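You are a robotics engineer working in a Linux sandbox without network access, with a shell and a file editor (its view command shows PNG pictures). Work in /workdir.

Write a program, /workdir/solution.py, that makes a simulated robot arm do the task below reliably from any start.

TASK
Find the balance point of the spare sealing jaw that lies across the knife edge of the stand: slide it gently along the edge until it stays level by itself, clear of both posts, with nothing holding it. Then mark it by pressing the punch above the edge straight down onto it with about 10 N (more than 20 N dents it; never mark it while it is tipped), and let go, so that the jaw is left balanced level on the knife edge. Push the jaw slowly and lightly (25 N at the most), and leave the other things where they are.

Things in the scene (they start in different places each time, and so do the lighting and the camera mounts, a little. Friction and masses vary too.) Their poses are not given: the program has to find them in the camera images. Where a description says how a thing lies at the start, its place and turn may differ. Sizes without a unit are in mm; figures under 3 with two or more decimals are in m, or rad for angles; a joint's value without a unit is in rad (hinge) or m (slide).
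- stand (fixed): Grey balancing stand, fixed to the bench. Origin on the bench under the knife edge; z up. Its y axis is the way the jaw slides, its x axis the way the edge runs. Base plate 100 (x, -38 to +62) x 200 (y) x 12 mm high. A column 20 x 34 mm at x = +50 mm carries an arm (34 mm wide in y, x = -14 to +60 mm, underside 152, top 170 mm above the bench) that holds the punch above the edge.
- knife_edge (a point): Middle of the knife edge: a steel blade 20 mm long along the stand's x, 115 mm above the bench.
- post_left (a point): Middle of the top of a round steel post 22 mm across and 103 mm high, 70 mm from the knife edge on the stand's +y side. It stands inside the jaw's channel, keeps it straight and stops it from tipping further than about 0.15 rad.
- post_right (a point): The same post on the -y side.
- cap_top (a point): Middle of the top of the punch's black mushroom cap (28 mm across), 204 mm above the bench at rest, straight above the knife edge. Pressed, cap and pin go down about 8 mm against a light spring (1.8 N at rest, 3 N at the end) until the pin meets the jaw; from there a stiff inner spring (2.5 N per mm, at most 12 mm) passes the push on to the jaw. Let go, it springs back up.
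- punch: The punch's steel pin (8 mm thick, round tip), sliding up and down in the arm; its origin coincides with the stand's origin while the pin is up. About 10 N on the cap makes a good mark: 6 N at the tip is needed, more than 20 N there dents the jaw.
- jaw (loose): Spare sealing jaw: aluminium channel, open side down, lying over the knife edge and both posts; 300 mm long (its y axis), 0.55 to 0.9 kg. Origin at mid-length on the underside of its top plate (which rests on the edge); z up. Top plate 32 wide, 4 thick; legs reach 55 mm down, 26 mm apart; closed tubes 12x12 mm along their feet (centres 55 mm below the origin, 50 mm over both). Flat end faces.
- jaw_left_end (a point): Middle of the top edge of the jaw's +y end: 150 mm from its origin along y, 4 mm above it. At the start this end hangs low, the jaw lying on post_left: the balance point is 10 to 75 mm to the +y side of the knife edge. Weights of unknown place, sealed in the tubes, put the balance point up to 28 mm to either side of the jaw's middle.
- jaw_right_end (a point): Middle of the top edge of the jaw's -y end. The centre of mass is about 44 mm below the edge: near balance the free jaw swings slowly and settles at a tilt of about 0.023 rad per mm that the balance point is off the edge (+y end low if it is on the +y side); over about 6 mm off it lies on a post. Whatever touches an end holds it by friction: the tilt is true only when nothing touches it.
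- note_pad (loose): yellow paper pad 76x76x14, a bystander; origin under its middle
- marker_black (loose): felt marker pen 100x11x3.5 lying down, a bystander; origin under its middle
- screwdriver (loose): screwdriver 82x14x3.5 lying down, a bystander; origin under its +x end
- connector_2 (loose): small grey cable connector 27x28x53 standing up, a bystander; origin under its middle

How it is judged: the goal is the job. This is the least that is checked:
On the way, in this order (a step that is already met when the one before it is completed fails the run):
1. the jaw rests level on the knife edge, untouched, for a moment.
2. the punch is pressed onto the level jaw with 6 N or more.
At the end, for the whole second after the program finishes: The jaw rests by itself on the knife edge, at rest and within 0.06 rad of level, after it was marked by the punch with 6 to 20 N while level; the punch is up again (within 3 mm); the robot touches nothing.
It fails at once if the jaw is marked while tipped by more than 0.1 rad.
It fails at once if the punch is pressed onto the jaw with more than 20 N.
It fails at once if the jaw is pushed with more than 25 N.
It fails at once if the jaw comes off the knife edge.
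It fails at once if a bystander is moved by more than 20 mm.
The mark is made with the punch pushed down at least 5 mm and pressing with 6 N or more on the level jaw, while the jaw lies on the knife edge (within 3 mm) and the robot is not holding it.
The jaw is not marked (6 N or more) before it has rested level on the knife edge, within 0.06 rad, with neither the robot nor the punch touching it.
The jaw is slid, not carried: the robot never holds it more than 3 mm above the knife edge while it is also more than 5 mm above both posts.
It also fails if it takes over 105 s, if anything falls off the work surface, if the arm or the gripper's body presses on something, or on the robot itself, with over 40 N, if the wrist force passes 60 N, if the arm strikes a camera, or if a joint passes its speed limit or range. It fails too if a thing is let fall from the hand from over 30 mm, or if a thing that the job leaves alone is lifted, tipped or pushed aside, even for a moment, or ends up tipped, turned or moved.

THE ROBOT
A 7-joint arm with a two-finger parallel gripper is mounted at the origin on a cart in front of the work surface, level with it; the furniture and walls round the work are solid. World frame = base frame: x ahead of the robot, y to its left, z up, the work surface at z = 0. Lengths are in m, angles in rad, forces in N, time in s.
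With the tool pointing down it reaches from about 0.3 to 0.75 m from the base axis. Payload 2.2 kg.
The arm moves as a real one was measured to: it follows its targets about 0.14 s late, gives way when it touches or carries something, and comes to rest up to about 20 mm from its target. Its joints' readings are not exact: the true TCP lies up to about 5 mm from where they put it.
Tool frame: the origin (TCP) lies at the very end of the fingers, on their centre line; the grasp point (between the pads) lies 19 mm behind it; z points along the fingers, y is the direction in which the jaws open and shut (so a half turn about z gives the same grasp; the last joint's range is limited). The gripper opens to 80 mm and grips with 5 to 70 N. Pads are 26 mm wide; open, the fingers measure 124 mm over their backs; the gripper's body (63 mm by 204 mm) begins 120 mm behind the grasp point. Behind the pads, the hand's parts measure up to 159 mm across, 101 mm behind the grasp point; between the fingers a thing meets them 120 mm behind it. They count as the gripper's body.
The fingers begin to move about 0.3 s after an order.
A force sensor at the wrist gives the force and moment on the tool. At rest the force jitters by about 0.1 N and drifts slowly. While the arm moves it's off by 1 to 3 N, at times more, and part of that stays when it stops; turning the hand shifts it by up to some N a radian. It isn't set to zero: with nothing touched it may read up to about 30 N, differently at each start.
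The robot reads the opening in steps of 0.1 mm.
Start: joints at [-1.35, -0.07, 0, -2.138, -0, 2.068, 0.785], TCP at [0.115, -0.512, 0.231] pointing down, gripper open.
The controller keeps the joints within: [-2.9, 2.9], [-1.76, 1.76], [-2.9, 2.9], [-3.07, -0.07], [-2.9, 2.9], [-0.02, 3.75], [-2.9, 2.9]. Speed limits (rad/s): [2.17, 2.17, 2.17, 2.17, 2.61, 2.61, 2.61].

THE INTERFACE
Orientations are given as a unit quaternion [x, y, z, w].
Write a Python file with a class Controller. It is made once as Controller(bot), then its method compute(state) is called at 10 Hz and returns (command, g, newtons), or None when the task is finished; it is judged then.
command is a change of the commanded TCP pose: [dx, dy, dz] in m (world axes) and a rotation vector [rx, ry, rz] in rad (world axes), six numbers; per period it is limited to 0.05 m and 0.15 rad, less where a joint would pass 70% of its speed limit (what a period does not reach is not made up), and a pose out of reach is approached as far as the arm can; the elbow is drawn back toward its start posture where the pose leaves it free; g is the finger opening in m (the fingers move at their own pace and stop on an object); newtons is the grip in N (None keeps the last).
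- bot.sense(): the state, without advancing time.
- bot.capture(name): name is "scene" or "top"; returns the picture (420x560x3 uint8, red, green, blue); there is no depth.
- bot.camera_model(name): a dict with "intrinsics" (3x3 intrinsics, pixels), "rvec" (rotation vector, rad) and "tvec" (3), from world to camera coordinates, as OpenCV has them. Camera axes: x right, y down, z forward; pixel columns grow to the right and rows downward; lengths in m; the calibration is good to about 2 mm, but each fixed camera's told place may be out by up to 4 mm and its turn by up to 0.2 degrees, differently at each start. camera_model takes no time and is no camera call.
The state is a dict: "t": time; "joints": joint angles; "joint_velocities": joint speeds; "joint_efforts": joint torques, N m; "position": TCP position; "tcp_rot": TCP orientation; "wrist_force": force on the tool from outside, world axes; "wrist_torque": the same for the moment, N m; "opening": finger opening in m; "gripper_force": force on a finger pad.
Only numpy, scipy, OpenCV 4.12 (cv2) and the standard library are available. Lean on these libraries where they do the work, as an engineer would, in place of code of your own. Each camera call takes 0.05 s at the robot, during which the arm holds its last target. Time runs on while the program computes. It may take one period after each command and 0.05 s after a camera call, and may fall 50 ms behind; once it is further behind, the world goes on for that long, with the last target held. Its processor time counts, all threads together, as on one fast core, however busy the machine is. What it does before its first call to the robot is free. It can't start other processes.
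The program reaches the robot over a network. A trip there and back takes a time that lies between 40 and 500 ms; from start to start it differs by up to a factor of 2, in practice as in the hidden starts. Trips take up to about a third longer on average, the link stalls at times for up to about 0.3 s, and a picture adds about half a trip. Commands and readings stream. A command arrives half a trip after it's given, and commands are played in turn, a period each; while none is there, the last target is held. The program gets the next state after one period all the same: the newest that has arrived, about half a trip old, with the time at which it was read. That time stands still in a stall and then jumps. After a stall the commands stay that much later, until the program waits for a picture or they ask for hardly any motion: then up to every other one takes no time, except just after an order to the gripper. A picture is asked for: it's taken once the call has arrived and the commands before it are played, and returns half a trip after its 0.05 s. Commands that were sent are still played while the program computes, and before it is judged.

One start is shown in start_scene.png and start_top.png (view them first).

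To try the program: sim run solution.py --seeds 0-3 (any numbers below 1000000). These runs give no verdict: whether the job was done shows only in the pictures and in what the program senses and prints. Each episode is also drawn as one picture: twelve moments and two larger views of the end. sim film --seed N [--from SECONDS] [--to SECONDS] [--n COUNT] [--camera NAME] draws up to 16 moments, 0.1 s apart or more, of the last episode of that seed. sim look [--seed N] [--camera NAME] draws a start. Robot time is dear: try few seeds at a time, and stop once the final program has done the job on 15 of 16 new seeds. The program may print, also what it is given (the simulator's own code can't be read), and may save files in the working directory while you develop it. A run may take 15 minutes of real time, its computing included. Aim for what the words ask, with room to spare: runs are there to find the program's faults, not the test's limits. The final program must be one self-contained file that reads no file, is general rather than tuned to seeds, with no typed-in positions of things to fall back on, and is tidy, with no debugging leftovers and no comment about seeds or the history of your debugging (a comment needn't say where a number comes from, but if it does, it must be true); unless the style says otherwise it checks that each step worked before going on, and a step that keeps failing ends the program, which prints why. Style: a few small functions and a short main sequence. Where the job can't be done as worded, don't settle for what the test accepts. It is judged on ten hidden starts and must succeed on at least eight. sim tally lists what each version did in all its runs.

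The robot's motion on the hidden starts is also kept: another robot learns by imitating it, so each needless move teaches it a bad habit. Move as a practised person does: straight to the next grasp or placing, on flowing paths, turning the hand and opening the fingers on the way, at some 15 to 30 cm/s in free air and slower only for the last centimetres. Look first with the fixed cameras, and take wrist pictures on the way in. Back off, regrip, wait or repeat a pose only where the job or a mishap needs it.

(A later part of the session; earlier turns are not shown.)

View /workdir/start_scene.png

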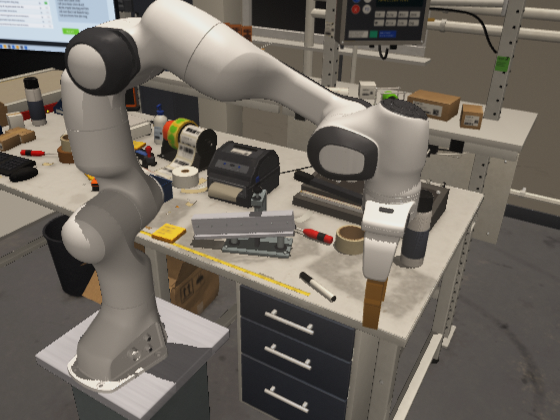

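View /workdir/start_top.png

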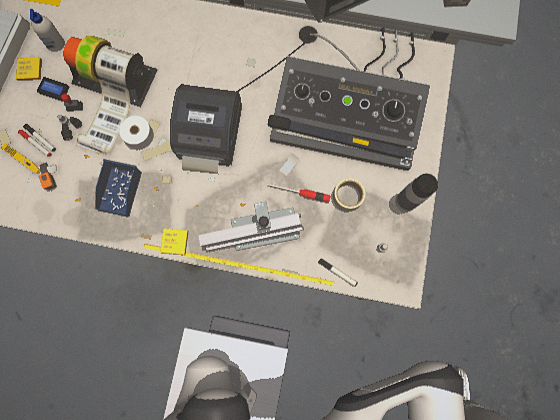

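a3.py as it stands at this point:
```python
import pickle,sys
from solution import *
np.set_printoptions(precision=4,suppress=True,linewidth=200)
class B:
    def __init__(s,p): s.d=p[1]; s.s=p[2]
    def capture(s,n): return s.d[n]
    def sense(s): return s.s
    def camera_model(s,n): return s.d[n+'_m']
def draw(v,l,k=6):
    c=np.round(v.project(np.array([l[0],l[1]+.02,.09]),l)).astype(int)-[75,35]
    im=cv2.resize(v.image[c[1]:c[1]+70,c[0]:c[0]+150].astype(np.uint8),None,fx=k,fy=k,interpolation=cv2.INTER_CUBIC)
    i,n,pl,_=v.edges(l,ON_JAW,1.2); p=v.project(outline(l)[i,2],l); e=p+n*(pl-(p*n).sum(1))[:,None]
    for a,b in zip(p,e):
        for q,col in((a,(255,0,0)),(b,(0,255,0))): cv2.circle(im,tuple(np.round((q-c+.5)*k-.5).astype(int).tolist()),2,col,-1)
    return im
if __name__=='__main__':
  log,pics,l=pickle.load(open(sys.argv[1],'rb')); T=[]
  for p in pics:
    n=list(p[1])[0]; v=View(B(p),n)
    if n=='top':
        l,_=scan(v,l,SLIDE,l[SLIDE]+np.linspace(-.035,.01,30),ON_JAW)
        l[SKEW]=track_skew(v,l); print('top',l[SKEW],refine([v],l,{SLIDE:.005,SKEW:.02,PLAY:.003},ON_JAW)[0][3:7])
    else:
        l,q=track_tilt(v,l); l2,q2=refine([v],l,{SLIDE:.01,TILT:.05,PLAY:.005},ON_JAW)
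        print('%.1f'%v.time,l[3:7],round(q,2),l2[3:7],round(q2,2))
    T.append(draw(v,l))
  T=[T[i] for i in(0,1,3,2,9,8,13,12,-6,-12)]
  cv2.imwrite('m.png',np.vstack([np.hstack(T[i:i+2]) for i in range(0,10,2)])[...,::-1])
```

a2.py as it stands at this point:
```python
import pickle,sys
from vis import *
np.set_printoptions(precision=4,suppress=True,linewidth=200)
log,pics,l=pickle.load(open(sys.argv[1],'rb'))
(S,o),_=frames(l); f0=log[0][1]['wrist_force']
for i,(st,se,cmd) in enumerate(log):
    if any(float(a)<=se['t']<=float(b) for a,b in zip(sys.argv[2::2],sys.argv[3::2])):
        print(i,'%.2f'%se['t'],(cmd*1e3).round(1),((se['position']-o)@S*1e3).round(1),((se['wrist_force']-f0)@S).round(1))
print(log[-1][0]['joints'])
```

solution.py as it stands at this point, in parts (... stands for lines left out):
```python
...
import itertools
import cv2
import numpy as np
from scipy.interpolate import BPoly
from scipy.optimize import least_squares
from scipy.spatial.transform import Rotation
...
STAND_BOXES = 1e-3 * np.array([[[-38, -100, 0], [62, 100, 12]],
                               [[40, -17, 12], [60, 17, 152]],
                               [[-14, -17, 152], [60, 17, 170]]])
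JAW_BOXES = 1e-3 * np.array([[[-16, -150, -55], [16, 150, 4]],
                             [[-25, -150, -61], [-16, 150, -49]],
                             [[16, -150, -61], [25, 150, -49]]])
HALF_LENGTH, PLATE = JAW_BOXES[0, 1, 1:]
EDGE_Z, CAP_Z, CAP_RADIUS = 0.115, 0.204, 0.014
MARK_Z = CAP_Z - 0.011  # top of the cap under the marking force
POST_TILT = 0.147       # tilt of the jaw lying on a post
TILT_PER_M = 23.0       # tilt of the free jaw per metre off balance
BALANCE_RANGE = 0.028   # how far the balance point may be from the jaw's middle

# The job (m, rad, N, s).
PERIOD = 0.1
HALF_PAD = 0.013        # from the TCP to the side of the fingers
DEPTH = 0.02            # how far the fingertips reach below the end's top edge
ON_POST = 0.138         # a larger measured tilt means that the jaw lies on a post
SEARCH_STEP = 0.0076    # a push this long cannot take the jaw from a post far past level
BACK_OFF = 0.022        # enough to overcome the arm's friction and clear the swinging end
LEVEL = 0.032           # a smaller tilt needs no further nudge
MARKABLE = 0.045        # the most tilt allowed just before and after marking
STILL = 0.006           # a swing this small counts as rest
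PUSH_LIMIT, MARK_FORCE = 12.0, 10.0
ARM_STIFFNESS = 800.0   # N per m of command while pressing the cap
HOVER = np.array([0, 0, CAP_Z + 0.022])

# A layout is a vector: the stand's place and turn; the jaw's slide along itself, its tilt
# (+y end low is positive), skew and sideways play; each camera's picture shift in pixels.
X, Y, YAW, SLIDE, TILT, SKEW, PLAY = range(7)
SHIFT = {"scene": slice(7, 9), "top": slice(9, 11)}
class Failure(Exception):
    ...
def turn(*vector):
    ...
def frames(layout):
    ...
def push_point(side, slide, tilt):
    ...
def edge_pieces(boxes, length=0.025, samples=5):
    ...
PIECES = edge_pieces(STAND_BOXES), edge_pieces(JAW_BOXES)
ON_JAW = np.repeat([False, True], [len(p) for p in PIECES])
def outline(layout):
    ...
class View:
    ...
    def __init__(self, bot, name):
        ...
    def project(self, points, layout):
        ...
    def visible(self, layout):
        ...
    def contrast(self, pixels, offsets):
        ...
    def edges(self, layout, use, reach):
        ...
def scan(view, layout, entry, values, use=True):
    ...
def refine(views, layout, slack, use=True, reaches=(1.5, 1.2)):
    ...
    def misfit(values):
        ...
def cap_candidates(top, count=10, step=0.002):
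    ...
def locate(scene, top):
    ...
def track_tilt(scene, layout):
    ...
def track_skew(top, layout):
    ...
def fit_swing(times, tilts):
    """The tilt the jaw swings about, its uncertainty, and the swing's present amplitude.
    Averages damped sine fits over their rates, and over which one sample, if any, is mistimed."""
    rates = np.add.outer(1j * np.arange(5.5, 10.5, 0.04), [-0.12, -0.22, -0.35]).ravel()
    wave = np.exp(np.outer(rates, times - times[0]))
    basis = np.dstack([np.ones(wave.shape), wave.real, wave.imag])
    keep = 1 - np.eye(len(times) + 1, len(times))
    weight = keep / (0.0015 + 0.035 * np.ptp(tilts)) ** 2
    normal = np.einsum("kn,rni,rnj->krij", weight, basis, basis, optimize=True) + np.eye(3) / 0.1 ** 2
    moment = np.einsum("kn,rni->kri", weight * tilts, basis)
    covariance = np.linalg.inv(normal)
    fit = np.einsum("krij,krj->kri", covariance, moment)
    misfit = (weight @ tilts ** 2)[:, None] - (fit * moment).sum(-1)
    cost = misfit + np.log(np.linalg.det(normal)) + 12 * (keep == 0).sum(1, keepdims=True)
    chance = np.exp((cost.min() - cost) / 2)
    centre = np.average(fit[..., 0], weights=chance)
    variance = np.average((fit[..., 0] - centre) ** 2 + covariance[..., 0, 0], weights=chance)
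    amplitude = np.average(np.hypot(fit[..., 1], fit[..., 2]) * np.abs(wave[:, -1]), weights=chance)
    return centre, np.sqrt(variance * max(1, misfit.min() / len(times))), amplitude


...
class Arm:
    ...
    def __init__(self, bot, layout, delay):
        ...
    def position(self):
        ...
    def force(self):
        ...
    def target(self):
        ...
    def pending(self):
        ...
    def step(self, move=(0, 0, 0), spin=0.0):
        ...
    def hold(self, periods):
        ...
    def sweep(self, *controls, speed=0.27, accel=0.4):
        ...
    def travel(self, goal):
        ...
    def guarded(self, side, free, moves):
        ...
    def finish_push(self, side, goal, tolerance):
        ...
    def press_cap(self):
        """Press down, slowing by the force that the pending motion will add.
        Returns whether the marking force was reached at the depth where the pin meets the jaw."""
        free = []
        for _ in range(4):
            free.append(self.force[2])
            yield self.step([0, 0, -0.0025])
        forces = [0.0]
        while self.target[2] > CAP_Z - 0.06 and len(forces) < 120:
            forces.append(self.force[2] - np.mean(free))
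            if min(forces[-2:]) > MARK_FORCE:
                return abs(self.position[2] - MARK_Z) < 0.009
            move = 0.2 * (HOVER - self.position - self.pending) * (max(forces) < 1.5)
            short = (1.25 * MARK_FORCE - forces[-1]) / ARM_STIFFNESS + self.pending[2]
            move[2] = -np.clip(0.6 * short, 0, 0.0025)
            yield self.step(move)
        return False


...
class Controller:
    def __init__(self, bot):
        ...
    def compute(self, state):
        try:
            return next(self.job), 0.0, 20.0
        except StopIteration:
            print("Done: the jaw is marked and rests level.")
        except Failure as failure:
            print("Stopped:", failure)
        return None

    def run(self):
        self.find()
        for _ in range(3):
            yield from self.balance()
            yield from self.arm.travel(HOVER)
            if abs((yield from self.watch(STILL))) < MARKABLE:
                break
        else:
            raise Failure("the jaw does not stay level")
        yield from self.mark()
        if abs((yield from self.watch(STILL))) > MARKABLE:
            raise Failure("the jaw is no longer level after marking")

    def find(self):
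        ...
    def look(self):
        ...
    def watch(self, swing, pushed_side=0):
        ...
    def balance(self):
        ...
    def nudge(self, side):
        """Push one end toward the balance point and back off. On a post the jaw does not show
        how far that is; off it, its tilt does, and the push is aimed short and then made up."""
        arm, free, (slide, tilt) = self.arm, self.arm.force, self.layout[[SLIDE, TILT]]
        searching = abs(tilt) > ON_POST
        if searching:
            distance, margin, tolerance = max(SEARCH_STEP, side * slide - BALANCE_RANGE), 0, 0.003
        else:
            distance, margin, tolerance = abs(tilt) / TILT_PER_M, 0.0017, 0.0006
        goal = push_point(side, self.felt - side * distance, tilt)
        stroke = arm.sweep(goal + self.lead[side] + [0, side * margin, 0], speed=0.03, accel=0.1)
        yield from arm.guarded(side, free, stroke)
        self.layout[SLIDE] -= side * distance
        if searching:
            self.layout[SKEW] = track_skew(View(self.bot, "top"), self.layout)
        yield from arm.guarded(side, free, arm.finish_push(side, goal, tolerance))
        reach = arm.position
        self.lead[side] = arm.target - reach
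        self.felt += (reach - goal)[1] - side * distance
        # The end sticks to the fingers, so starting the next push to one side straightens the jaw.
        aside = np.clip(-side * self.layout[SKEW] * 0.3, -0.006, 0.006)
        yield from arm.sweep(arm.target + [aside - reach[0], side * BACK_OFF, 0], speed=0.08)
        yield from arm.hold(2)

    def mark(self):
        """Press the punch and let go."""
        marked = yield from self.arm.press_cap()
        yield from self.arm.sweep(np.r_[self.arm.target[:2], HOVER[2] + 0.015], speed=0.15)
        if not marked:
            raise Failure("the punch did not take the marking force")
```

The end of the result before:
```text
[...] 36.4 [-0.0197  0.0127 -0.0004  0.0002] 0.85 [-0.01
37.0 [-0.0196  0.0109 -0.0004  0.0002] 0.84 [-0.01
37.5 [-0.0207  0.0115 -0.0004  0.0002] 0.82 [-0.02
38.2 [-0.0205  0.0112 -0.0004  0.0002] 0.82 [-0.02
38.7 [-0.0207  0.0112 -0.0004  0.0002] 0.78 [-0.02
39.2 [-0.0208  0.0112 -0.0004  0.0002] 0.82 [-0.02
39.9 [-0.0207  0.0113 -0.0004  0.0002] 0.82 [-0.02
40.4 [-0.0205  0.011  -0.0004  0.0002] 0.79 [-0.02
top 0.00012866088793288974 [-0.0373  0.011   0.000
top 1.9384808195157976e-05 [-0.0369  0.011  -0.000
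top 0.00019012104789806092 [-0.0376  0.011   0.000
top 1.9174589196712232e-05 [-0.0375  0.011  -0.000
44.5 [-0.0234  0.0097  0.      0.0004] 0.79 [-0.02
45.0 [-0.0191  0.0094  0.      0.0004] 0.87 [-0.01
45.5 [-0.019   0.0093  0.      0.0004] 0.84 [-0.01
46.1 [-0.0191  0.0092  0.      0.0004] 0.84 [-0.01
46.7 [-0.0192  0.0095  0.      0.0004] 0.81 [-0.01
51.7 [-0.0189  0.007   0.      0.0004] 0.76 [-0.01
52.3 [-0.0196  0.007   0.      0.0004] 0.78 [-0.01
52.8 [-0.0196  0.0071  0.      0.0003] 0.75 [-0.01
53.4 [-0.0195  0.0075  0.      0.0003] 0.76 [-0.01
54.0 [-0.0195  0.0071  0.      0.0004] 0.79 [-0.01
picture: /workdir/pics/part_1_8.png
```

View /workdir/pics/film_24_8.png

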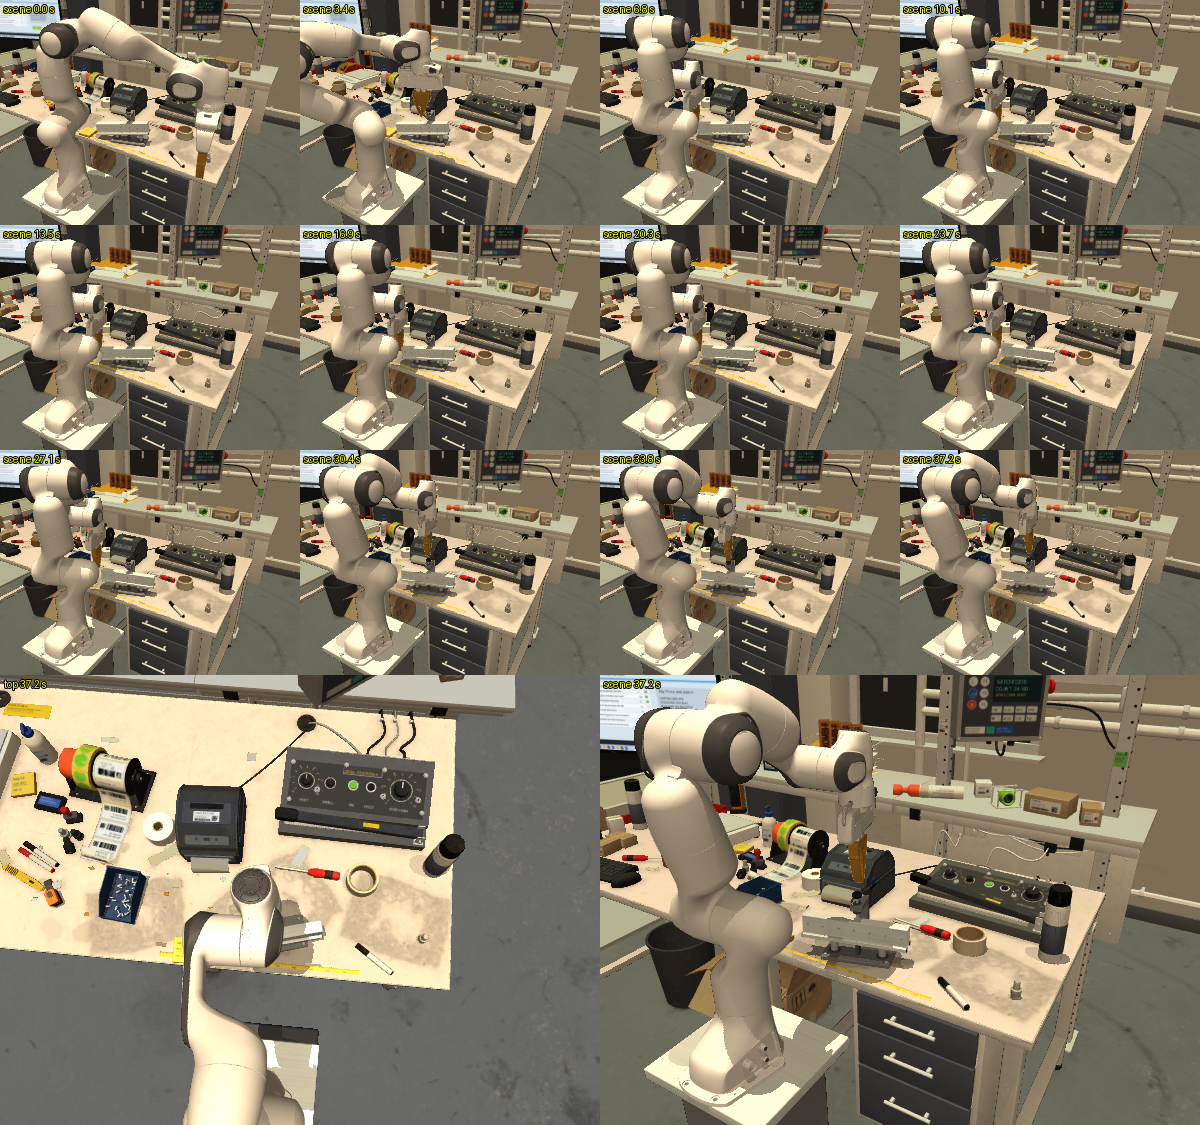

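```bash
cd /workdir; python3 - <<'E'
s=open('solution.py').read()
def R(a,b):
    global s
    assert s.count(a)==1,a
    s=s.replace(a,b)
R("[-0.12, -0.22, -0.35]","[-0.12, -0.22, -0.35, -0.8]")
R("abs(tilt) / TILT_PER_M, 0.0017, 0.0006","abs(tilt) / TILT_PER_M - 0.0003, 0.0017, 0.0006")
R('''        except StopIteration:
            print("Done: the jaw is marked and rests level.")
''','''        except StopIteration as done:
            print(done.value)
''')
R('''        yield from self.mark()
        if abs((yield from self.watch(STILL))) > MARKABLE:
            raise Failure("the jaw is no longer level after marking")
''','''        force = yield from self.mark()
        tilt = yield from self.watch(STILL)
        if abs(tilt) > MARKABLE:
            raise Failure("the jaw is no longer level after marking")
        return f"Done: marked with {force:.1f} N on the cap; the jaw rests at {tilt:+.3f} rad."
''')
R('''        """Press the punch and let go."""
        marked = yield from self.arm.press_cap()
        yield from self.arm.sweep(np.r_[self.arm.target[:2], HOVER[2] + 0.015], speed=0.15)
        if not marked:
            raise Failure("the punch did not take the marking force")
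''','''        """Press the punch and let go; returns the force that was reached."""
        force = yield from self.arm.press_cap()
        height = self.arm.position[2]
        yield from self.arm.sweep(np.r_[self.arm.target[:2], HOVER[2] + 0.015], speed=0.15)
        if force < MARK_FORCE or abs(height - MARK_Z) > 0.01:
            raise Failure(f"the punch was not pressed home ({force:.1f} N at {height:.3f} m)")
        return force
''')
R('''        """Press down, slowing by the force that the pending motion will add.
        Returns whether the marking force was reached at the depth where the pin meets the jaw."""''','''        """Press down to the marking force, allowing for what the pending motion will add.
        Returns the force that was reached."""''')
R("                return abs(self.position[2] - MARK_Z) < 0.009\n","                break\n")
R("        return False\n","        return forces[-1]\n")
open('solution.py','w').write(s)
E
(cat solution.py dbg.py; echo "SEARCH_STEP=0.02") > dev.py; sim run dev.py --seeds 4-5
```

```text
seed 4: ran (41.18 s, 0.29 s of it while the program computed)
  peaks (forces smoothed over 0.04 s; joint_speed as a share of its limit): {'wrist_N': 11.36, 'joint_speed': 0.31}
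  printed:
    layout [ 0.5378 -0.1284 -0.1068  0.0416  0.1496 -0.0008  0.0013] delay 0.54
    7.6 side 1 from slide 41.6 tilt 0.150 felt 41.6->22.1 skew -0.002 err [-0.5  0.5 -2.7] lead [-6.5 -4.5  7.7] F 1.6 0.1s
    10.6 side 1 from slide 20.0 tilt 0.155 felt 22.1->3.4 skew -0.007 err [1.7 1.3 1.4] lead [-8.2 -5.7  6.3] F 2.2 0.2s
      12.1 watch [-0.1215  0.0032  0.0006] 4 slide 1.7
    18.1 side -1 from slide 1.7 tilt -0.121 felt 3.4->8.0 skew -0.007 err [-1.4 -0.3 -1.9] lead [-5.6  6.   6.9] F 2.1 1.2s
      19.6 watch [-0.1217  0.0035  0.0005] 4 slide 10.1
    23.0 side -1 from slide 10.1 tilt -0.122 felt 8.0->12.9 skew -0.007 err [ 0.1 -0.2  0.3] lead [-5.7  7.2  6.7] F 2.7 1.7s
      26.2 watch [-0.0009  0.003   0.0658] 8 slide 17.0
      33.8 watch [-0.0009  0.0011  0.0043] 15 slide 14.4
      press from [  1.    3.3 223.3] to [ -1.    1.4 193.2] [-3.5  0.8 11.2] 35
      39.7 watch [0.     0.0032 0.0003] 4 slide 14.1
    Done: marked with 11.0 N on the cap; the jaw rests at +0.000 rad.
    peak cap force 11.2 /workdir/d/r_5377.pkl min agreement 0.81
seed 5: ran (35.35 s, 0.3 s of it while the program computed)
  peaks (forces smoothed over 0.04 s; joint_speed as a share of its limit): {'wrist_N': 10.71, 'joint_speed': 0.34}
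  printed:
    layout [ 0.4777 -0.0332  0.0062  0.0391  0.147  -0.0011  0.0014] delay 0.55
    7.7 side 1 from slide 39.1 tilt 0.147 felt 39.1->18.4 skew -0.004 err [ 0.3 -0.7 -1.6] lead [-7.3 -3.3  6.6] F 0.9 0.1s
      10.7 watch [-0.0365  0.0034  0.0743] 7 slide 19.5
    16.3 side -1 from slide 19.5 tilt -0.036 felt 18.4->19.1 skew -0.004 err [-3.3 -0.6 -1.4] lead [-3.7  3.3  6.4] F 1.7 1.1s
      18.0 watch [-0.0345  0.0036  0.0003] 4 slide 21.7
    23.0 side -1 from slide 21.7 tilt -0.034 felt 19.1->20.0 skew -0.004 err [-0.5 -0.3 -0.5] lead [-3.2  3.5  6.9] F 1.9 3.5s
      25.1 watch [-0.0156  0.0012  0.0026] 5 slide 22.4
      28.4 watch [-0.0186  0.0035  0.0004] 4 slide 19.8
      press from [ -1.2  -5.2 224.8] to [ -0.7  -0.2 193.6] [-3.7 -0.8  9.9] 31
      33.9 watch [-0.0176  0.0037  0.0003] 4 slide 20.2
    Done: marked with 10.0 N on the cap; the jaw rests at -0.018 rad.
    peak cap force 10.3 /workdir/d/r_4776.pkl min agreement 0.87
seed 4 drawn, picture: /workdir/pics/film_26_4.png
seed 5 drawn, picture: /workdir/pics/film_26_5.png
2 run
```

```bash
cd /workdir; cat > a4.py <<'E'
from a3 import *
log,pics,l=pickle.load(open(sys.argv[1],'rb')); T=[]
for p in pics[:16]:
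    n=list(p[1])[0]; v=View(B(p),n)
    if n=='top':
        l,_=scan(v,l,SLIDE,l[SLIDE]+np.linspace(-.025,.01,30),ON_JAW); l[SKEW]=track_skew(v,l); print('top',l[3:7])
    else:
        l,q=track_tilt(v,l); print('%.1f'%v.time,l[3:7],round(q,2), refine([v],l,{SLIDE:.01,TILT:.05,PLAY:.003,SKEW:.05},ON_JAW)[0][3:7])
    T.append(draw(v,l))
T=[T[i] for i in(0,2,3,4,6,10)]
cv2.imwrite('m.png',np.vstack([np.hstack(T[i:i+2]) for i in range(0,6,2)])[...,::-1])
E
python3 a4.py d/r_5377.pkl; python3 a2.py d/r_5377.pkl 8.8 11.5 | awk 'NR%2'
```

View /workdir/m.png

```text
0.2 [ 0.0403  0.1511 -0.0008  0.0012] 0.91 [0.0402 0.1424 0.0154 0.0012]
top [ 0.0407  0.1511 -0.0025  0.0012]
top [ 0.0253  0.1511 -0.0026  0.0012]
7.9 [ 0.0219  0.1548 -0.0026  0.0011] 0.79 [0.0216 0.1433 0.0169 0.0011]
top [ 0.0089  0.1548 -0.0074  0.0011]
10.9 [ 0.0017 -0.1212 -0.0074  0.0006] 0.87 [ 0.0029 -0.1451  0.0244  0.0007]
11.3 [ 0.0012 -0.1209 -0.0074  0.0006] 0.85 [ 0.0028 -0.1452  0.0235  0.0007]
11.7 [ 0.0016 -0.1211 -0.0074  0.0006] 0.85 [ 0.0027 -0.1453  0.0241  0.0007]
12.1 [ 0.0012 -0.1216 -0.0074  0.0007] 0.85 [ 0.0026 -0.1454  0.0242  0.0006]
18.4 [ 0.0098 -0.1221 -0.0074  0.0013] 0.87 [ 0.0099 -0.1246 -0.0038  0.0014]
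18.8 [ 0.0101 -0.121  -0.0074  0.0013] 0.87 [ 0.0102 -0.1239 -0.0035  0.0014]
19.1 [ 0.0101 -0.1211 -0.0074  0.0013] 0.9 [ 0.0099 -0.1251 -0.0024  0.0014]
19.6 [ 0.0104 -0.1206 -0.0074  0.0014] 0.93 [ 0.0101 -0.1238 -0.0039  0.0014]
23.3 [ 0.0173  0.0951 -0.0074  0.0018] 0.81 [ 0.0174  0.0939 -0.0051  0.0019]
23.7 [ 0.0142 -0.0896 -0.0074  0.0013] 0.91 [ 0.0145 -0.1023  0.0105  0.0013]
24.0 [ 0.0164  0.0841 -0.0074  0.0017] 0.85 [0.0161 0.078  0.0024 0.0017]
73 8.80 [ -6.3 174.5  81.5] [ -0.2 184.1  72. ] [ 3.6  2.2 -0. ]
75 9.01 [ -6.4 168.5  82.2] [  0.3 183.1  72.7] [ 2.9  4.3 -0.7]
77 9.21 [ -6.4 162.6  82.8] [  1.  180.7  73.3] [3.1 5.4 0.1]
79 9.41 [ -6.5 159.4  83.2] [  1.5 175.4  74.2] [ 3.1  5.8 -0.1]
81 9.93 [ -6.5 159.4  83.2] [  1.8 165.3  76.8] [3.2 4.7 0.5]
83 10.13 [ -6.3 171.4  83.2] [  1.7 165.2  76.9] [3.  4.7 0.4]
85 10.33 [ -6.2 181.4  83.2] [  1.6 165.3  76.9] [2.7 3.4 0.5]
87 10.53 [ -6.2 181.4  83.2] [  1.1 168.3  76.9] [ 2.8  1.6 -0.6]
[-0.2708  0.0219  0.0286 -2.021   0.0221  2.0472 -0.9391]
```

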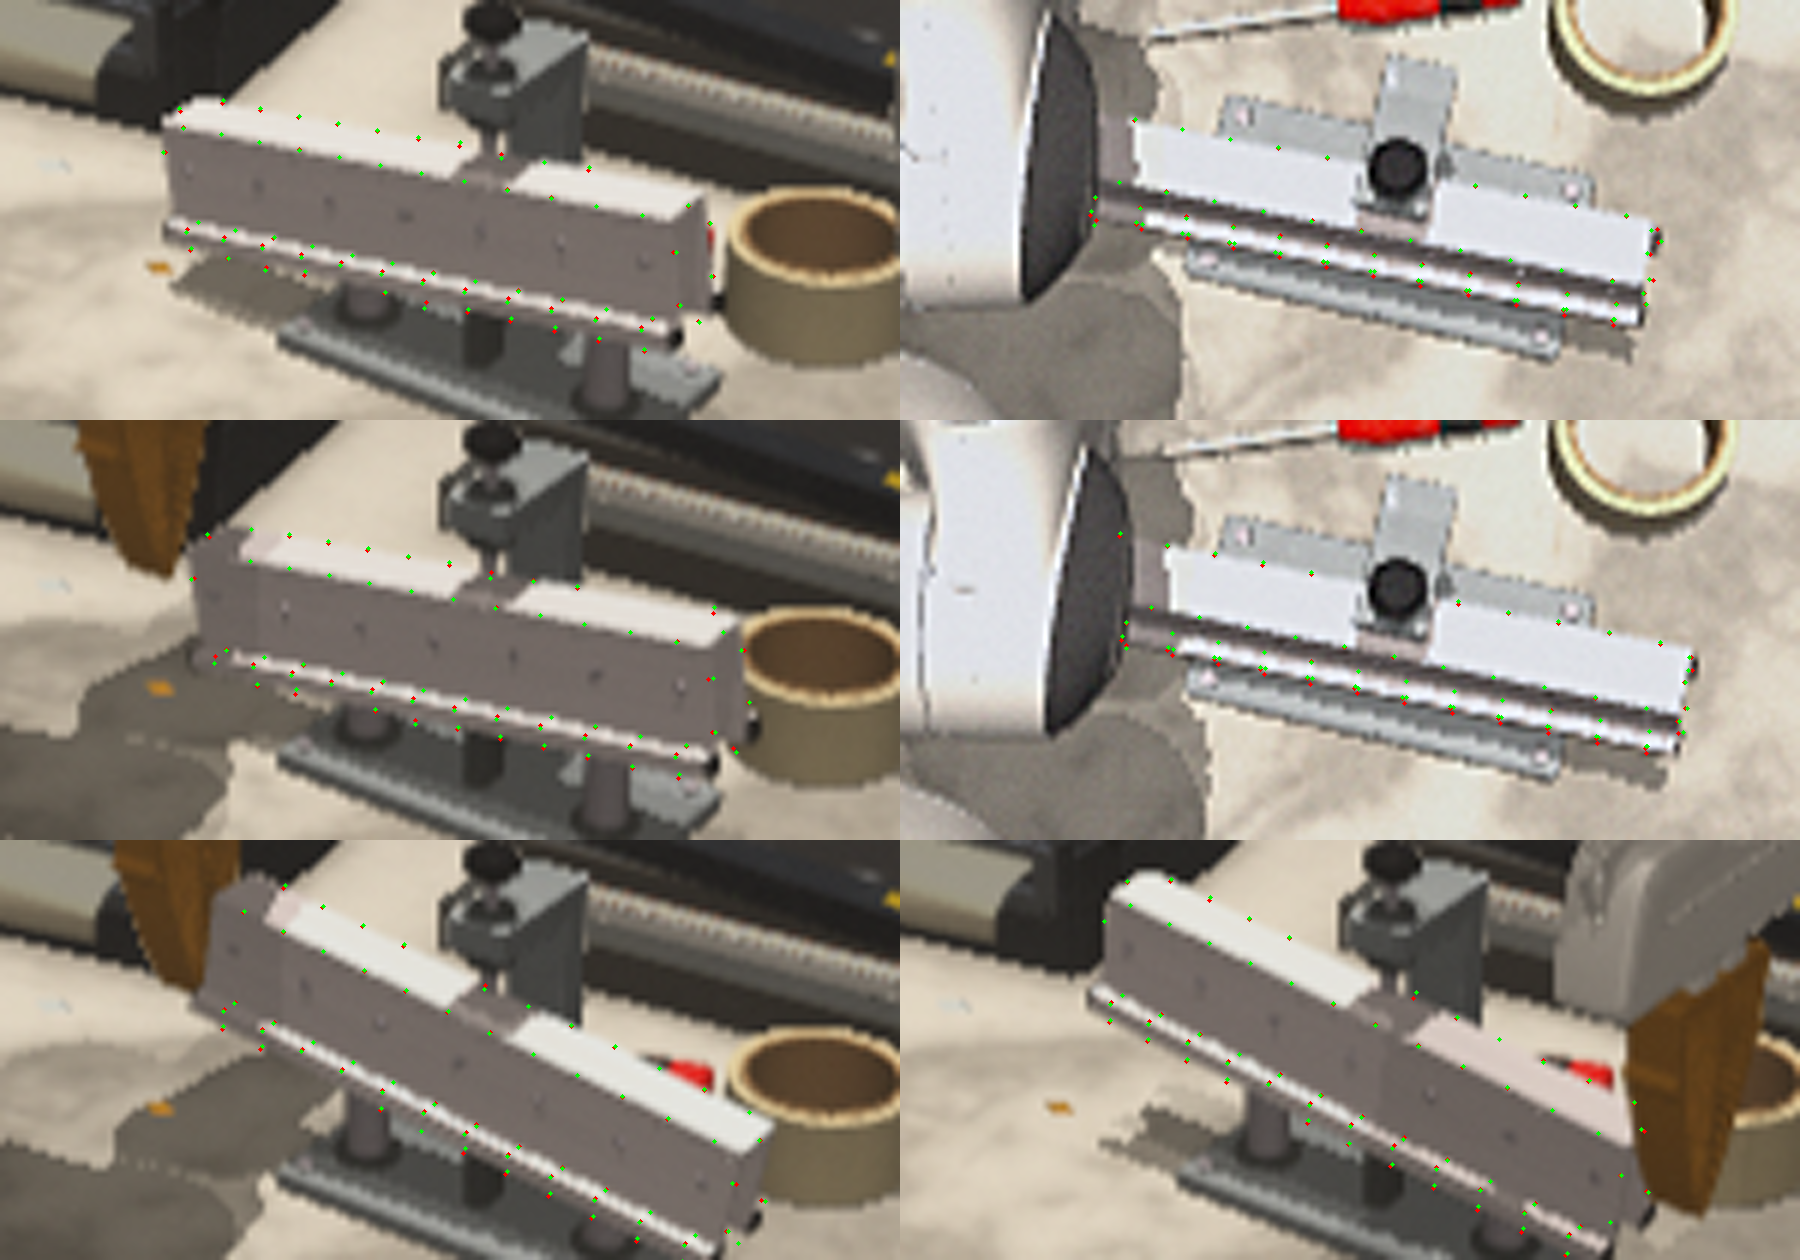

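```bash
cd /workdir; python3 - <<'E'
s=open('solution.py').read()
def R(a,b):
    global s
    assert s.count(a)==1,a
    s=s.replace(a,b)
R("BACK_OFF = 0.022        # enough to overcome the arm's friction and clear the swinging end","BACK_OFF = 0.019        # enough to overcome the arm's friction and clear the swinging end")
R("        yield from arm.sweep(arm.target + [aside - reach[0], side * BACK_OFF, 0], speed=0.08)\n",
"        clear = [self.lead[side][0] + aside, reach[1] + side * BACK_OFF, arm.target[2]]\n        yield from arm.sweep(clear, speed=0.08)\n")
R("12.0, 10.0","12.0, 10.5")
open('solution.py','w').write(s)
E
sim run solution.py --seeds 100-103
```

```text
seed 100: ran (47.66 s, 0.3 s of it while the program computed)
  peaks (forces smoothed over 0.04 s; joint_speed as a share of its limit): {'wrist_N': 12.08, 'joint_speed': 0.35}
  printed:
    Done: marked with 10.6 N on the cap; the jaw rests at +0.017 rad.
seed 101: ran (36.57 s, 0.23 s of it while the program computed)
  peaks (forces smoothed over 0.04 s; joint_speed as a share of its limit): {'wrist_N': 12.12, 'joint_speed': 0.31}
  printed:
    Done: marked with 10.8 N on the cap; the jaw rests at +0.008 rad.
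seed 102: ran (40.5 s, 0.28 s of it while the program computed)
  peaks (forces smoothed over 0.04 s; joint_speed as a share of its limit): {'wrist_N': 11.87, 'joint_speed': 0.33}
  printed:
    Done: marked with 11.2 N on the cap; the jaw rests at +0.018 rad.
seed 103: ran (43.4 s, 0.24 s of it while the program computed)
  peaks (forces smoothed over 0.04 s; joint_speed as a share of its limit): {'wrist_N': 11.82, 'joint_speed': 0.36}
  printed:
    Done: marked with 11.2 N on the cap; the jaw rests at -0.005 rad.
seed 100 drawn, picture: /workdir/pics/film_30_100.png
seed 101 drawn, picture: /workdir/pics/film_30_101.png
seed 102 drawn, picture: /workdir/pics/film_30_102.png
seed 103 drawn, picture: /workdir/pics/film_30_103.png
4 run
```

```bash
cd /workdir; sim run solution.py --seeds 104-109 | grep -v -e drawn -e printed
```

View /workdir/pics/film_30_100.png

```text
seed 104: ran (36.08 s, 0.25 s of it while the program computed)
  peaks (forces smoothed over 0.04 s; joint_speed as a share of its limit): {'wrist_N': 12.22, 'joint_speed': 0.36}
    Done: marked with 11.0 N on the cap; the jaw rests at +0.008 rad.
seed 105: ran (43.76 s, 0.26 s of it while the program computed)
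  peaks (forces smoothed over 0.04 s; joint_speed as a share of its limit): {'wrist_N': 12.1, 'joint_speed': 0.37}
    Done: marked with 10.8 N on the cap; the jaw rests at -0.009 rad.
seed 106: ran (32.59 s, 0.23 s of it while the program computed)
  peaks (forces smoothed over 0.04 s; joint_speed as a share of its limit): {'wrist_N': 11.85, 'joint_speed': 0.35}
    Done: marked with 11.4 N on the cap; the jaw rests at +0.008 rad.
seed 107: ran (41.09 s, 0.25 s of it while the program computed)
  peaks (forces smoothed over 0.04 s; joint_speed as a share of its limit): {'wrist_N': 11.88, 'joint_speed': 0.34}
    Done: marked with 11.5 N on the cap; the jaw rests at +0.008 rad.
seed 108: ran (47.01 s, 0.25 s of it while the program computed)
  peaks (forces smoothed over 0.04 s; joint_speed as a share of its limit): {'wrist_N': 11.74, 'joint_speed': 0.33}
    Done: marked with 11.4 N on the cap; the jaw rests at -0.015 rad.
seed 109: ran (35.82 s, 0.29 s of it while the program computed)
  peaks (forces smoothed over 0.04 s; joint_speed as a share of its limit): {'wrist_N': 11.62, 'joint_speed': 0.33}
    Done: marked with 10.9 N on the cap; the jaw rests at +0.016 rad.
6 run
```

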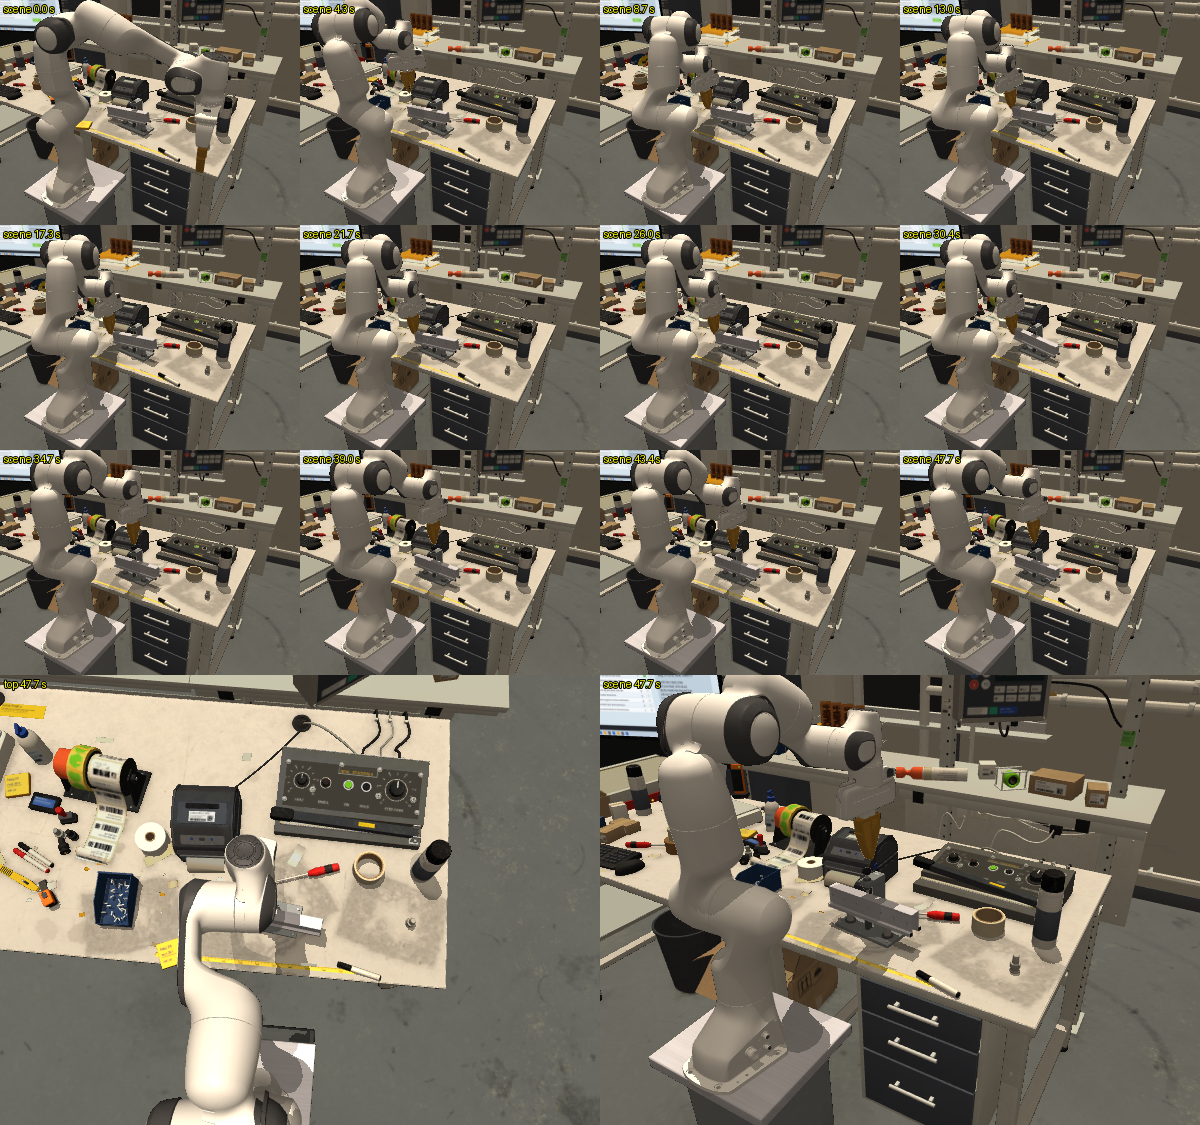

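```bash
cd /workdir; sim run solution.py --seeds 110-115 | grep -v -e drawn -e printed; python3 - <<'E'
import cv2,glob,numpy as np
T=[]
for s in range(100,116):
    im=cv2.imread(glob.glob(f'pics/film_*_{s}.png')[0])[815:1015,760:1060]
    im=cv2.resize(im,None,fx=1.6,fy=1.6,interpolation=cv2.INTER_CUBIC); cv2.putText(im,str(s),(5,20),0,.7,(0,255,255),2); T.append(im)
cv2.imwrite('m.png',np.vstack([np.hstack(T[i:i+4]) for i in range(0,16,4)]))
E
sim tally | tail -8; sed -n '250,$p' solution.py
```

View /workdir/m.png

```text
seed 110: ran (44.29 s, 0.24 s of it while the program computed)
  peaks (forces smoothed over 0.04 s; joint_speed as a share of its limit): {'wrist_N': 11.75, 'joint_speed': 0.33}
    Done: marked with 10.9 N on the cap; the jaw rests at +0.004 rad.
seed 111: ran (41.74 s, 0.23 s of it while the program computed)
  peaks (forces smoothed over 0.04 s; joint_speed as a share of its limit): {'wrist_N': 11.83, 'joint_speed': 0.36}
    Done: marked with 10.8 N on the cap; the jaw rests at +0.013 rad.
seed 112: ran (35.98 s, 0.26 s of it while the program computed)
  peaks (forces smoothed over 0.04 s; joint_speed as a share of its limit): {'wrist_N': 11.74, 'joint_speed': 0.35}
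    Done: marked with 11.0 N on the cap; the jaw rests at +0.023 rad.
seed 113: ran (36.15 s, 0.23 s of it while the program computed)
  peaks (forces smoothed over 0.04 s; joint_speed as a share of its limit): {'wrist_N': 11.99, 'joint_speed': 0.34}
    Done: marked with 10.9 N on the cap; the jaw rests at +0.017 rad.
seed 114: ran (45.31 s, 0.24 s of it while the program computed)
  peaks (forces smoothed over 0.04 s; joint_speed as a share of its limit): {'wrist_N': 11.9, 'joint_speed': 0.34}
    Done: marked with 11.4 N on the cap; the jaw rests at +0.013 rad.
seed 115: ran (37.49 s, 0.23 s of it while the program computed)
  peaks (forces smoothed over 0.04 s; joint_speed as a share of its limit): {'wrist_N': 12.06, 'joint_speed': 0.36}
    Done: marked with 11.4 N on the cap; the jaw rests at +0.017 rad.
6 run
version 1, grab.py: 12 runs, on seeds 0-11; peak wrist force 0 N, highest fall 0 mm, largest shift of a thing to be left alone 0 mm
version 2, e1.py: 1 runs, on seeds 0; peak wrist force 4 N, highest fall 0 mm, largest shift of a thing to be left alone 0 mm
version 3, dev.py: 1 runs, on seeds 2; peak wrist force 9 N, highest fall 0 mm, largest shift of a thing to be left alone 0 mm
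version 4, dev.py: 2 runs, on seeds 0-1; peak wrist force 11 N, highest fall 0 mm, largest shift of a thing to be left alone 0 mm
version 5, dev.py: 4 runs, on seeds 3-6; peak wrist force 12 N, highest fall 0 mm, largest shift of a thing to be left alone 0 mm
version 6, dev.py: 4 runs, on seeds 7-10; peak wrist force 12 N, highest fall 0 mm, largest shift of a thing to be left alone 0 mm
version 7, dev.py: 2 runs, on seeds 4-5; peak wrist force 11 N, highest fall 0 mm, largest shift of a thing to be left alone 0 mm
version 8, solution.py as it stands: 16 runs, on seeds 100-115; peak wrist force 12 N, highest fall 0 mm, largest shift of a thing to be left alone 0 mm
    @property
    def position(self):
        return (self.bot.sense()["position"] - self.origin) @ self.rot

    @property
    def force(self):
        return self.bot.sense()["wrist_force"] @ self.rot

    @property
    def target(self):
        return self.sent[-1][1]

    @property
    def pending(self):
        """The commanded motion that the readings cannot show yet."""
        shown = self.bot.sense()["t"] - self.delay
        return self.target - next(target for t, target in reversed(self.sent) if t <= shown)

    def step(self, move=(0, 0, 0), spin=0.0):
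        self.sent.append((max(self.sent[-1][0] + PERIOD, self.bot.sense()["t"]), self.target + move))
        self.spin -= spin
        return np.r_[self.rot @ move, 0, 0, spin]

    def hold(self, periods):
        for _ in range(periods):
            yield self.step()

    def sweep(self, *controls, speed=0.27, accel=0.4):
        """Follow the Bezier curve from the present target, turning the hand on the way."""
        curve = BPoly(np.array([self.target, *controls])[:, None], [0, 1])(np.linspace(0, 1, 200))
        arc = np.r_[0, np.cumsum(np.linalg.norm(np.diff(curve, axis=0), axis=1))]
        left, pace = arc[-1], 0.0
        while left > 0:
            pace = min(speed, pace + accel * PERIOD, np.sqrt(1.4 * accel * left), left / PERIOD)
            share, left = pace * PERIOD / left, round(left - pace * PERIOD, 9)
            point = np.array([np.interp(arc[-1] - left, arc, c) for c in curve.T])
            yield self.step(point - self.target, self.spin * share)

    def travel(self, goal):
        """Arc to the goal above the cap's height, rising clear of the jaw's ends first."""
        start, outward = self.target, [1, 1.12, 0]
        top = [0, 0, (CAP_Z + 0.046 - (start[2] + goal[2]) / 8) / 0.75]
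        first = start * outward if start[2] < CAP_Z else (start + goal) * [0.5, 0.5, 0]
        yield from self.sweep(first + top, goal * outward + top, goal)

    def guarded(self, side, free, moves):
        """Make the moves, but back off from the end if it takes more than a light push."""
        while np.linalg.norm(self.force - free) < PUSH_LIMIT:
            command = next(moves, None)
            if command is None:
                return
            yield command
        yield from self.sweep(self.target + [0, side * 2 * BACK_OFF, 0])
        raise Failure("the jaw does not slide under a light push")

    def finish_push(self, side, goal, tolerance):
        """Let the arm catch up with its target, and make up any shortfall beyond the tolerance."""
        for _ in range(50):
            short = side * (self.position + self.pending - goal)[1]
            if short < tolerance and abs(self.pending[1]) < 0.0003:
                return
            yield self.step([0, -side * min(short / 2, 0.002) * (short > tolerance), 0])

    def press_cap(self):
        """Press down to the marking force, allowing for what the pending motion will add.
        Returns the force that was reached."""
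        free = []
        for _ in range(4):
            free.append(self.force[2])
            yield self.step([0, 0, -0.0025])
        forces = [0.0]
        while self.target[2] > CAP_Z - 0.06 and len(forces) < 120:
            forces.append(self.force[2] - np.mean(free))
            if min(forces[-2:]) > MARK_FORCE:
                break
            move = 0.2 * (HOVER - self.position - self.pending) * (max(forces) < 1.5)
            short = (1.25 * MARK_FORCE - forces[-1]) / ARM_STIFFNESS + self.pending[2]
            move[2] = -np.clip(0.6 * short, 0, 0.0025)
            yield self.step(move)
        return forces[-1]


# ---------------------------------------------------------------- the job

class Controller:
    def __init__(self, bot):
        self.bot, self.job = bot, self.run()
        self.arm = self.layout = None
        self.felt = None    # the jaw's slide as the arm's own readings put it
        # How far the target runs ahead of the hand in a push at each end, learnt from the last one.
        self.lead = {side: np.array([-0.007, -side * 0.004, 0.005]) for side in (1, -1)}

    def compute(self, state):
        try:
            return next(self.job), 0.0, 20.0
        except StopIteration as done:
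            print(done.value)
        except Failure as failure:
            print("Stopped:", failure)
        return None

    def run(self):
        self.find()
        for _ in range(3):
            yield from self.balance()
            yield from self.arm.travel(HOVER)
            if abs((yield from self.watch(STILL))) < MARKABLE:
                break
        else:
            raise Failure("the jaw does not stay level")
        force = yield from self.mark()
        tilt = yield from self.watch(STILL)
        if abs(tilt) > MARKABLE:
            raise Failure("the jaw is no longer level after marking")
        return f"Done: marked with {force:.1f} N on the cap; the jaw rests at {tilt:+.3f} rad."

    def find(self):
        """Locate the stand and the jaw; the time a picture takes tells the link's delay."""
        for _ in range(3):
            start = self.bot.sense()["t"]
            scene, top = View(self.bot, "scene"), View(self.bot, "top")
            self.layout, agreement = locate(scene, top)
            if agreement > 0.55:
                self.arm = Arm(self.bot, self.layout, 0.35 + 0.35 * (top.time - start))
                self.felt = self.layout[SLIDE]
                return
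        raise Failure("the stand was not found in the pictures")

    def look(self):
        """Measure the jaw's tilt: the picture's time and the tilt."""
        for _ in range(4):
            scene = View(self.bot, "scene")
            layout, agreement = track_tilt(scene, self.layout)
            if agreement > 0.4:
                self.layout = layout
                return scene.time, layout[TILT]
        raise Failure("the jaw cannot be seen")

    def watch(self, swing, pushed_side=0):
        """Watch the free jaw until its resting tilt is known and it swings less than given.
        One picture is enough if the end just pushed has stayed down on its post."""
        samples = [self.look()]
        if pushed_side * self.layout[TILT] > ON_POST:
            return self.layout[TILT]
        for pause in (1, 0, 2) * 25:    # uneven, so as not to keep step with the swing
            yield from self.arm.hold(pause)
            samples.append(self.look())
            tilt, doubt, amplitude = fit_swing(*np.transpose(samples[-10:]))
            if len(samples) > 2 and doubt < 0.004 and amplitude < swing:
                self.layout[TILT] = tilt
                return tilt
        raise Failure("the jaw does not settle")

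    def balance(self):
        """Nudge the low end until the free jaw swings about level."""
        side = 0
        for _ in range(16):
            if side * self.layout[TILT] <= 0:
                side = 1 if self.layout[TILT] > 0 else -1
                yield from self.arm.travel(push_point(side, self.felt + side * 0.025, self.layout[TILT]))
            yield from self.nudge(side)
            if abs((yield from self.watch(np.inf, side))) < LEVEL:
                return
            if abs(self.layout[SLIDE] - self.felt) > 0.02:
                raise Failure("the jaw does not follow the fingers")
        raise Failure("no balance point was found")

    def nudge(self, side):
        """Push one end toward the balance point and back off. On a post the jaw does not show
        how far that is; off it, its tilt does, and the push is aimed short and then made up."""
        arm, free, (slide, tilt) = self.arm, self.arm.force, self.layout[[SLIDE, TILT]]
        searching = abs(tilt) > ON_POST
        if searching:
            distance, margin, tolerance = max(SEARCH_STEP, side * slide - BALANCE_RANGE), 0, 0.003
        else:
            distance, margin, tolerance = abs(tilt) / TILT_PER_M - 0.0003, 0.0017, 0.0006
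        goal = push_point(side, self.felt - side * distance, tilt)
        stroke = arm.sweep(goal + self.lead[side] + [0, side * margin, 0], speed=0.03, accel=0.1)
        yield from arm.guarded(side, free, stroke)
        self.layout[SLIDE] -= side * distance
        if searching:
            self.layout[SKEW] = track_skew(View(self.bot, "top"), self.layout)
        yield from arm.guarded(side, free, arm.finish_push(side, goal, tolerance))
        reach = arm.position
        self.lead[side] = arm.target - reach
        self.felt += (reach - goal)[1] - side * distance
        # The end sticks to the fingers, so starting the next push to one side straightens the jaw.
        aside = np.clip(-side * self.layout[SKEW] * 0.3, -0.006, 0.006)
        clear = [self.lead[side][0] + aside, reach[1] + side * BACK_OFF, arm.target[2]]
        yield from arm.sweep(clear, speed=0.08)
        yield from arm.hold(2)

    def mark(self):
        """Press the punch and let go; returns the force that was reached."""
        force = yield from self.arm.press_cap()
        height = self.arm.position[2]
        yield from self.arm.sweep(np.r_[self.arm.target[:2], HOVER[2] + 0.015], speed=0.15)
        if force < MARK_FORCE or abs(height - MARK_Z) > 0.01:
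            raise Failure(f"the punch was not pressed home ({force:.1f} N at {height:.3f} m)")
        return force
```

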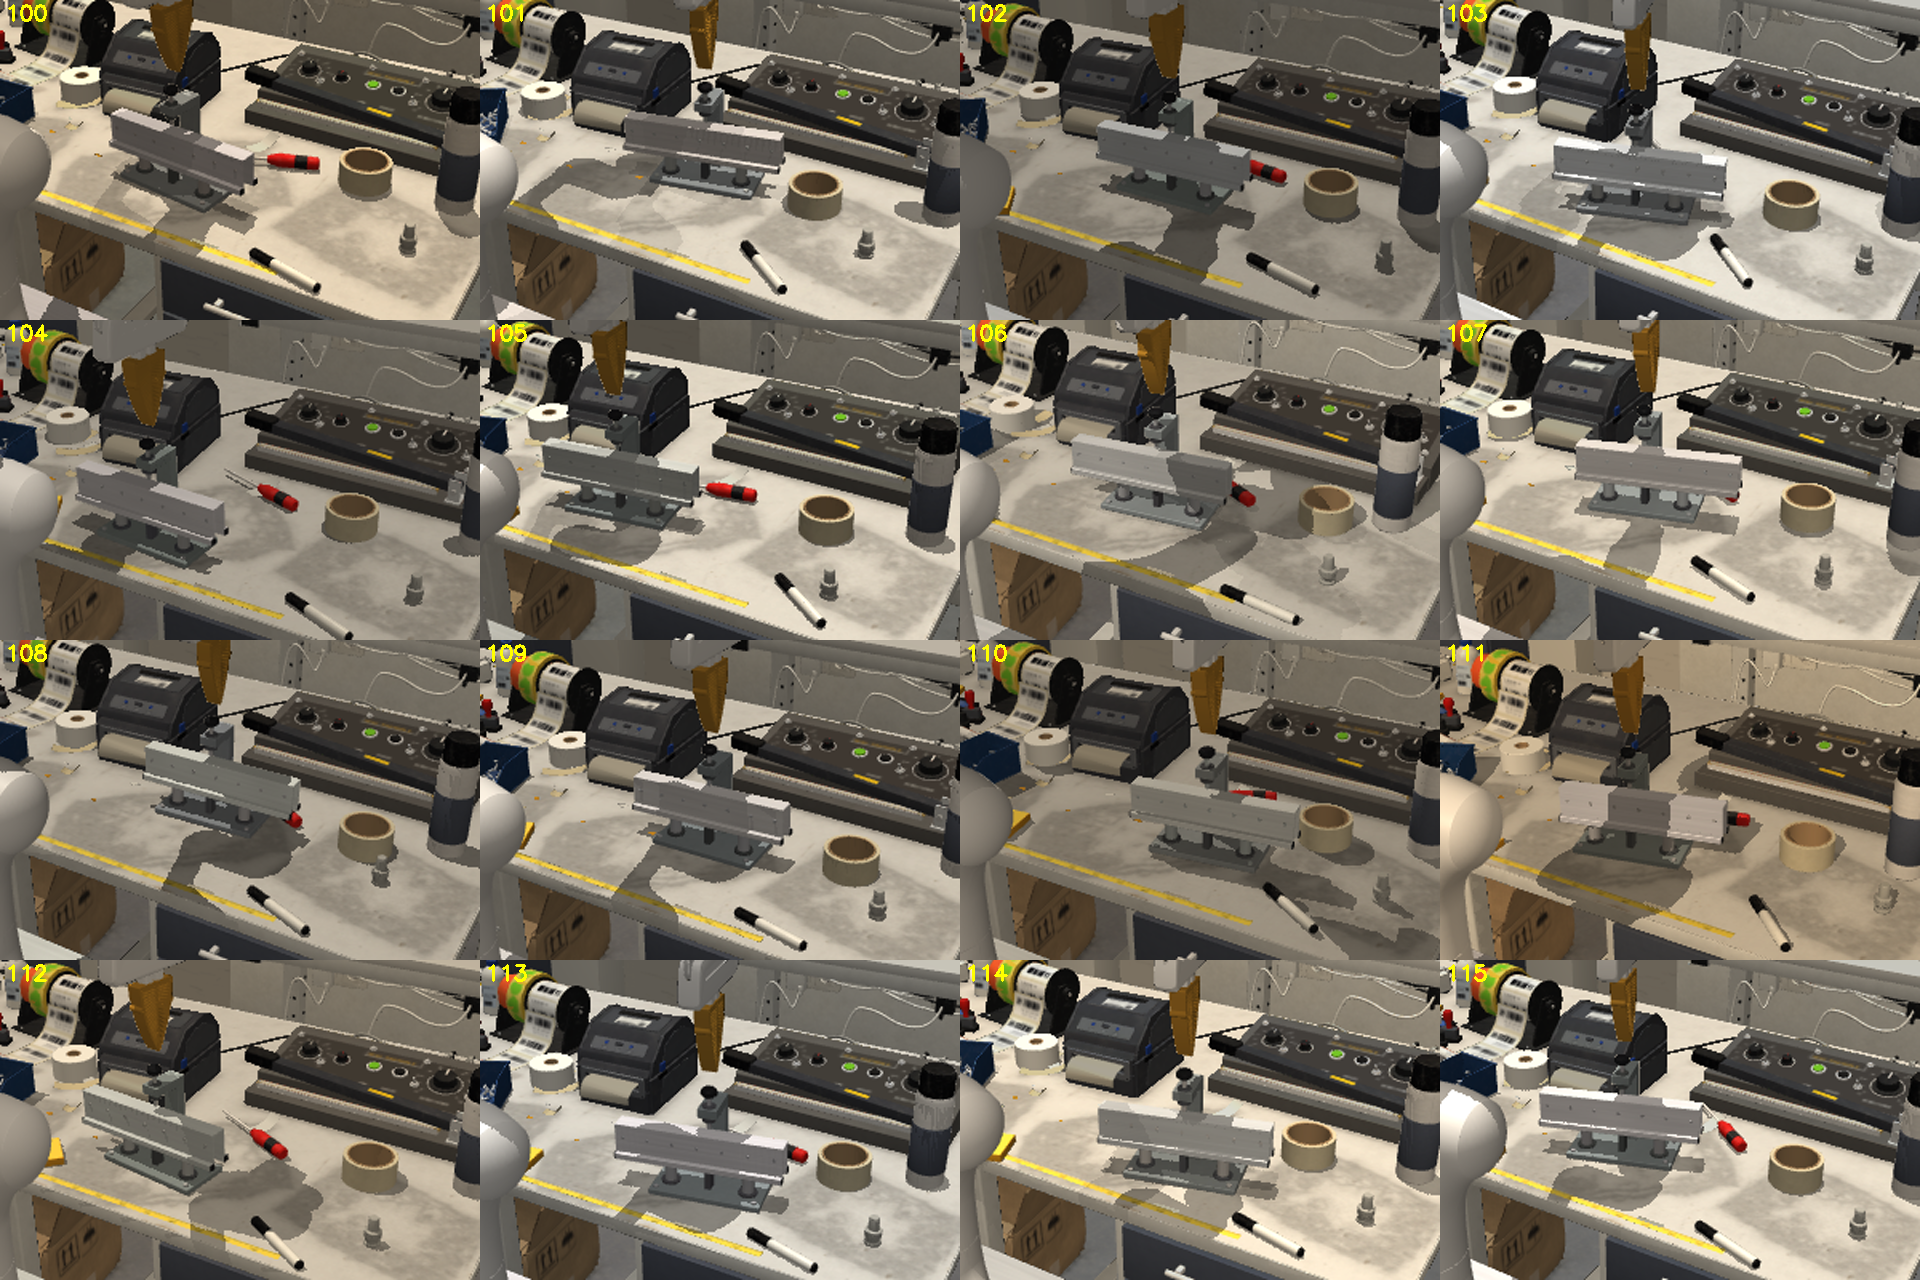

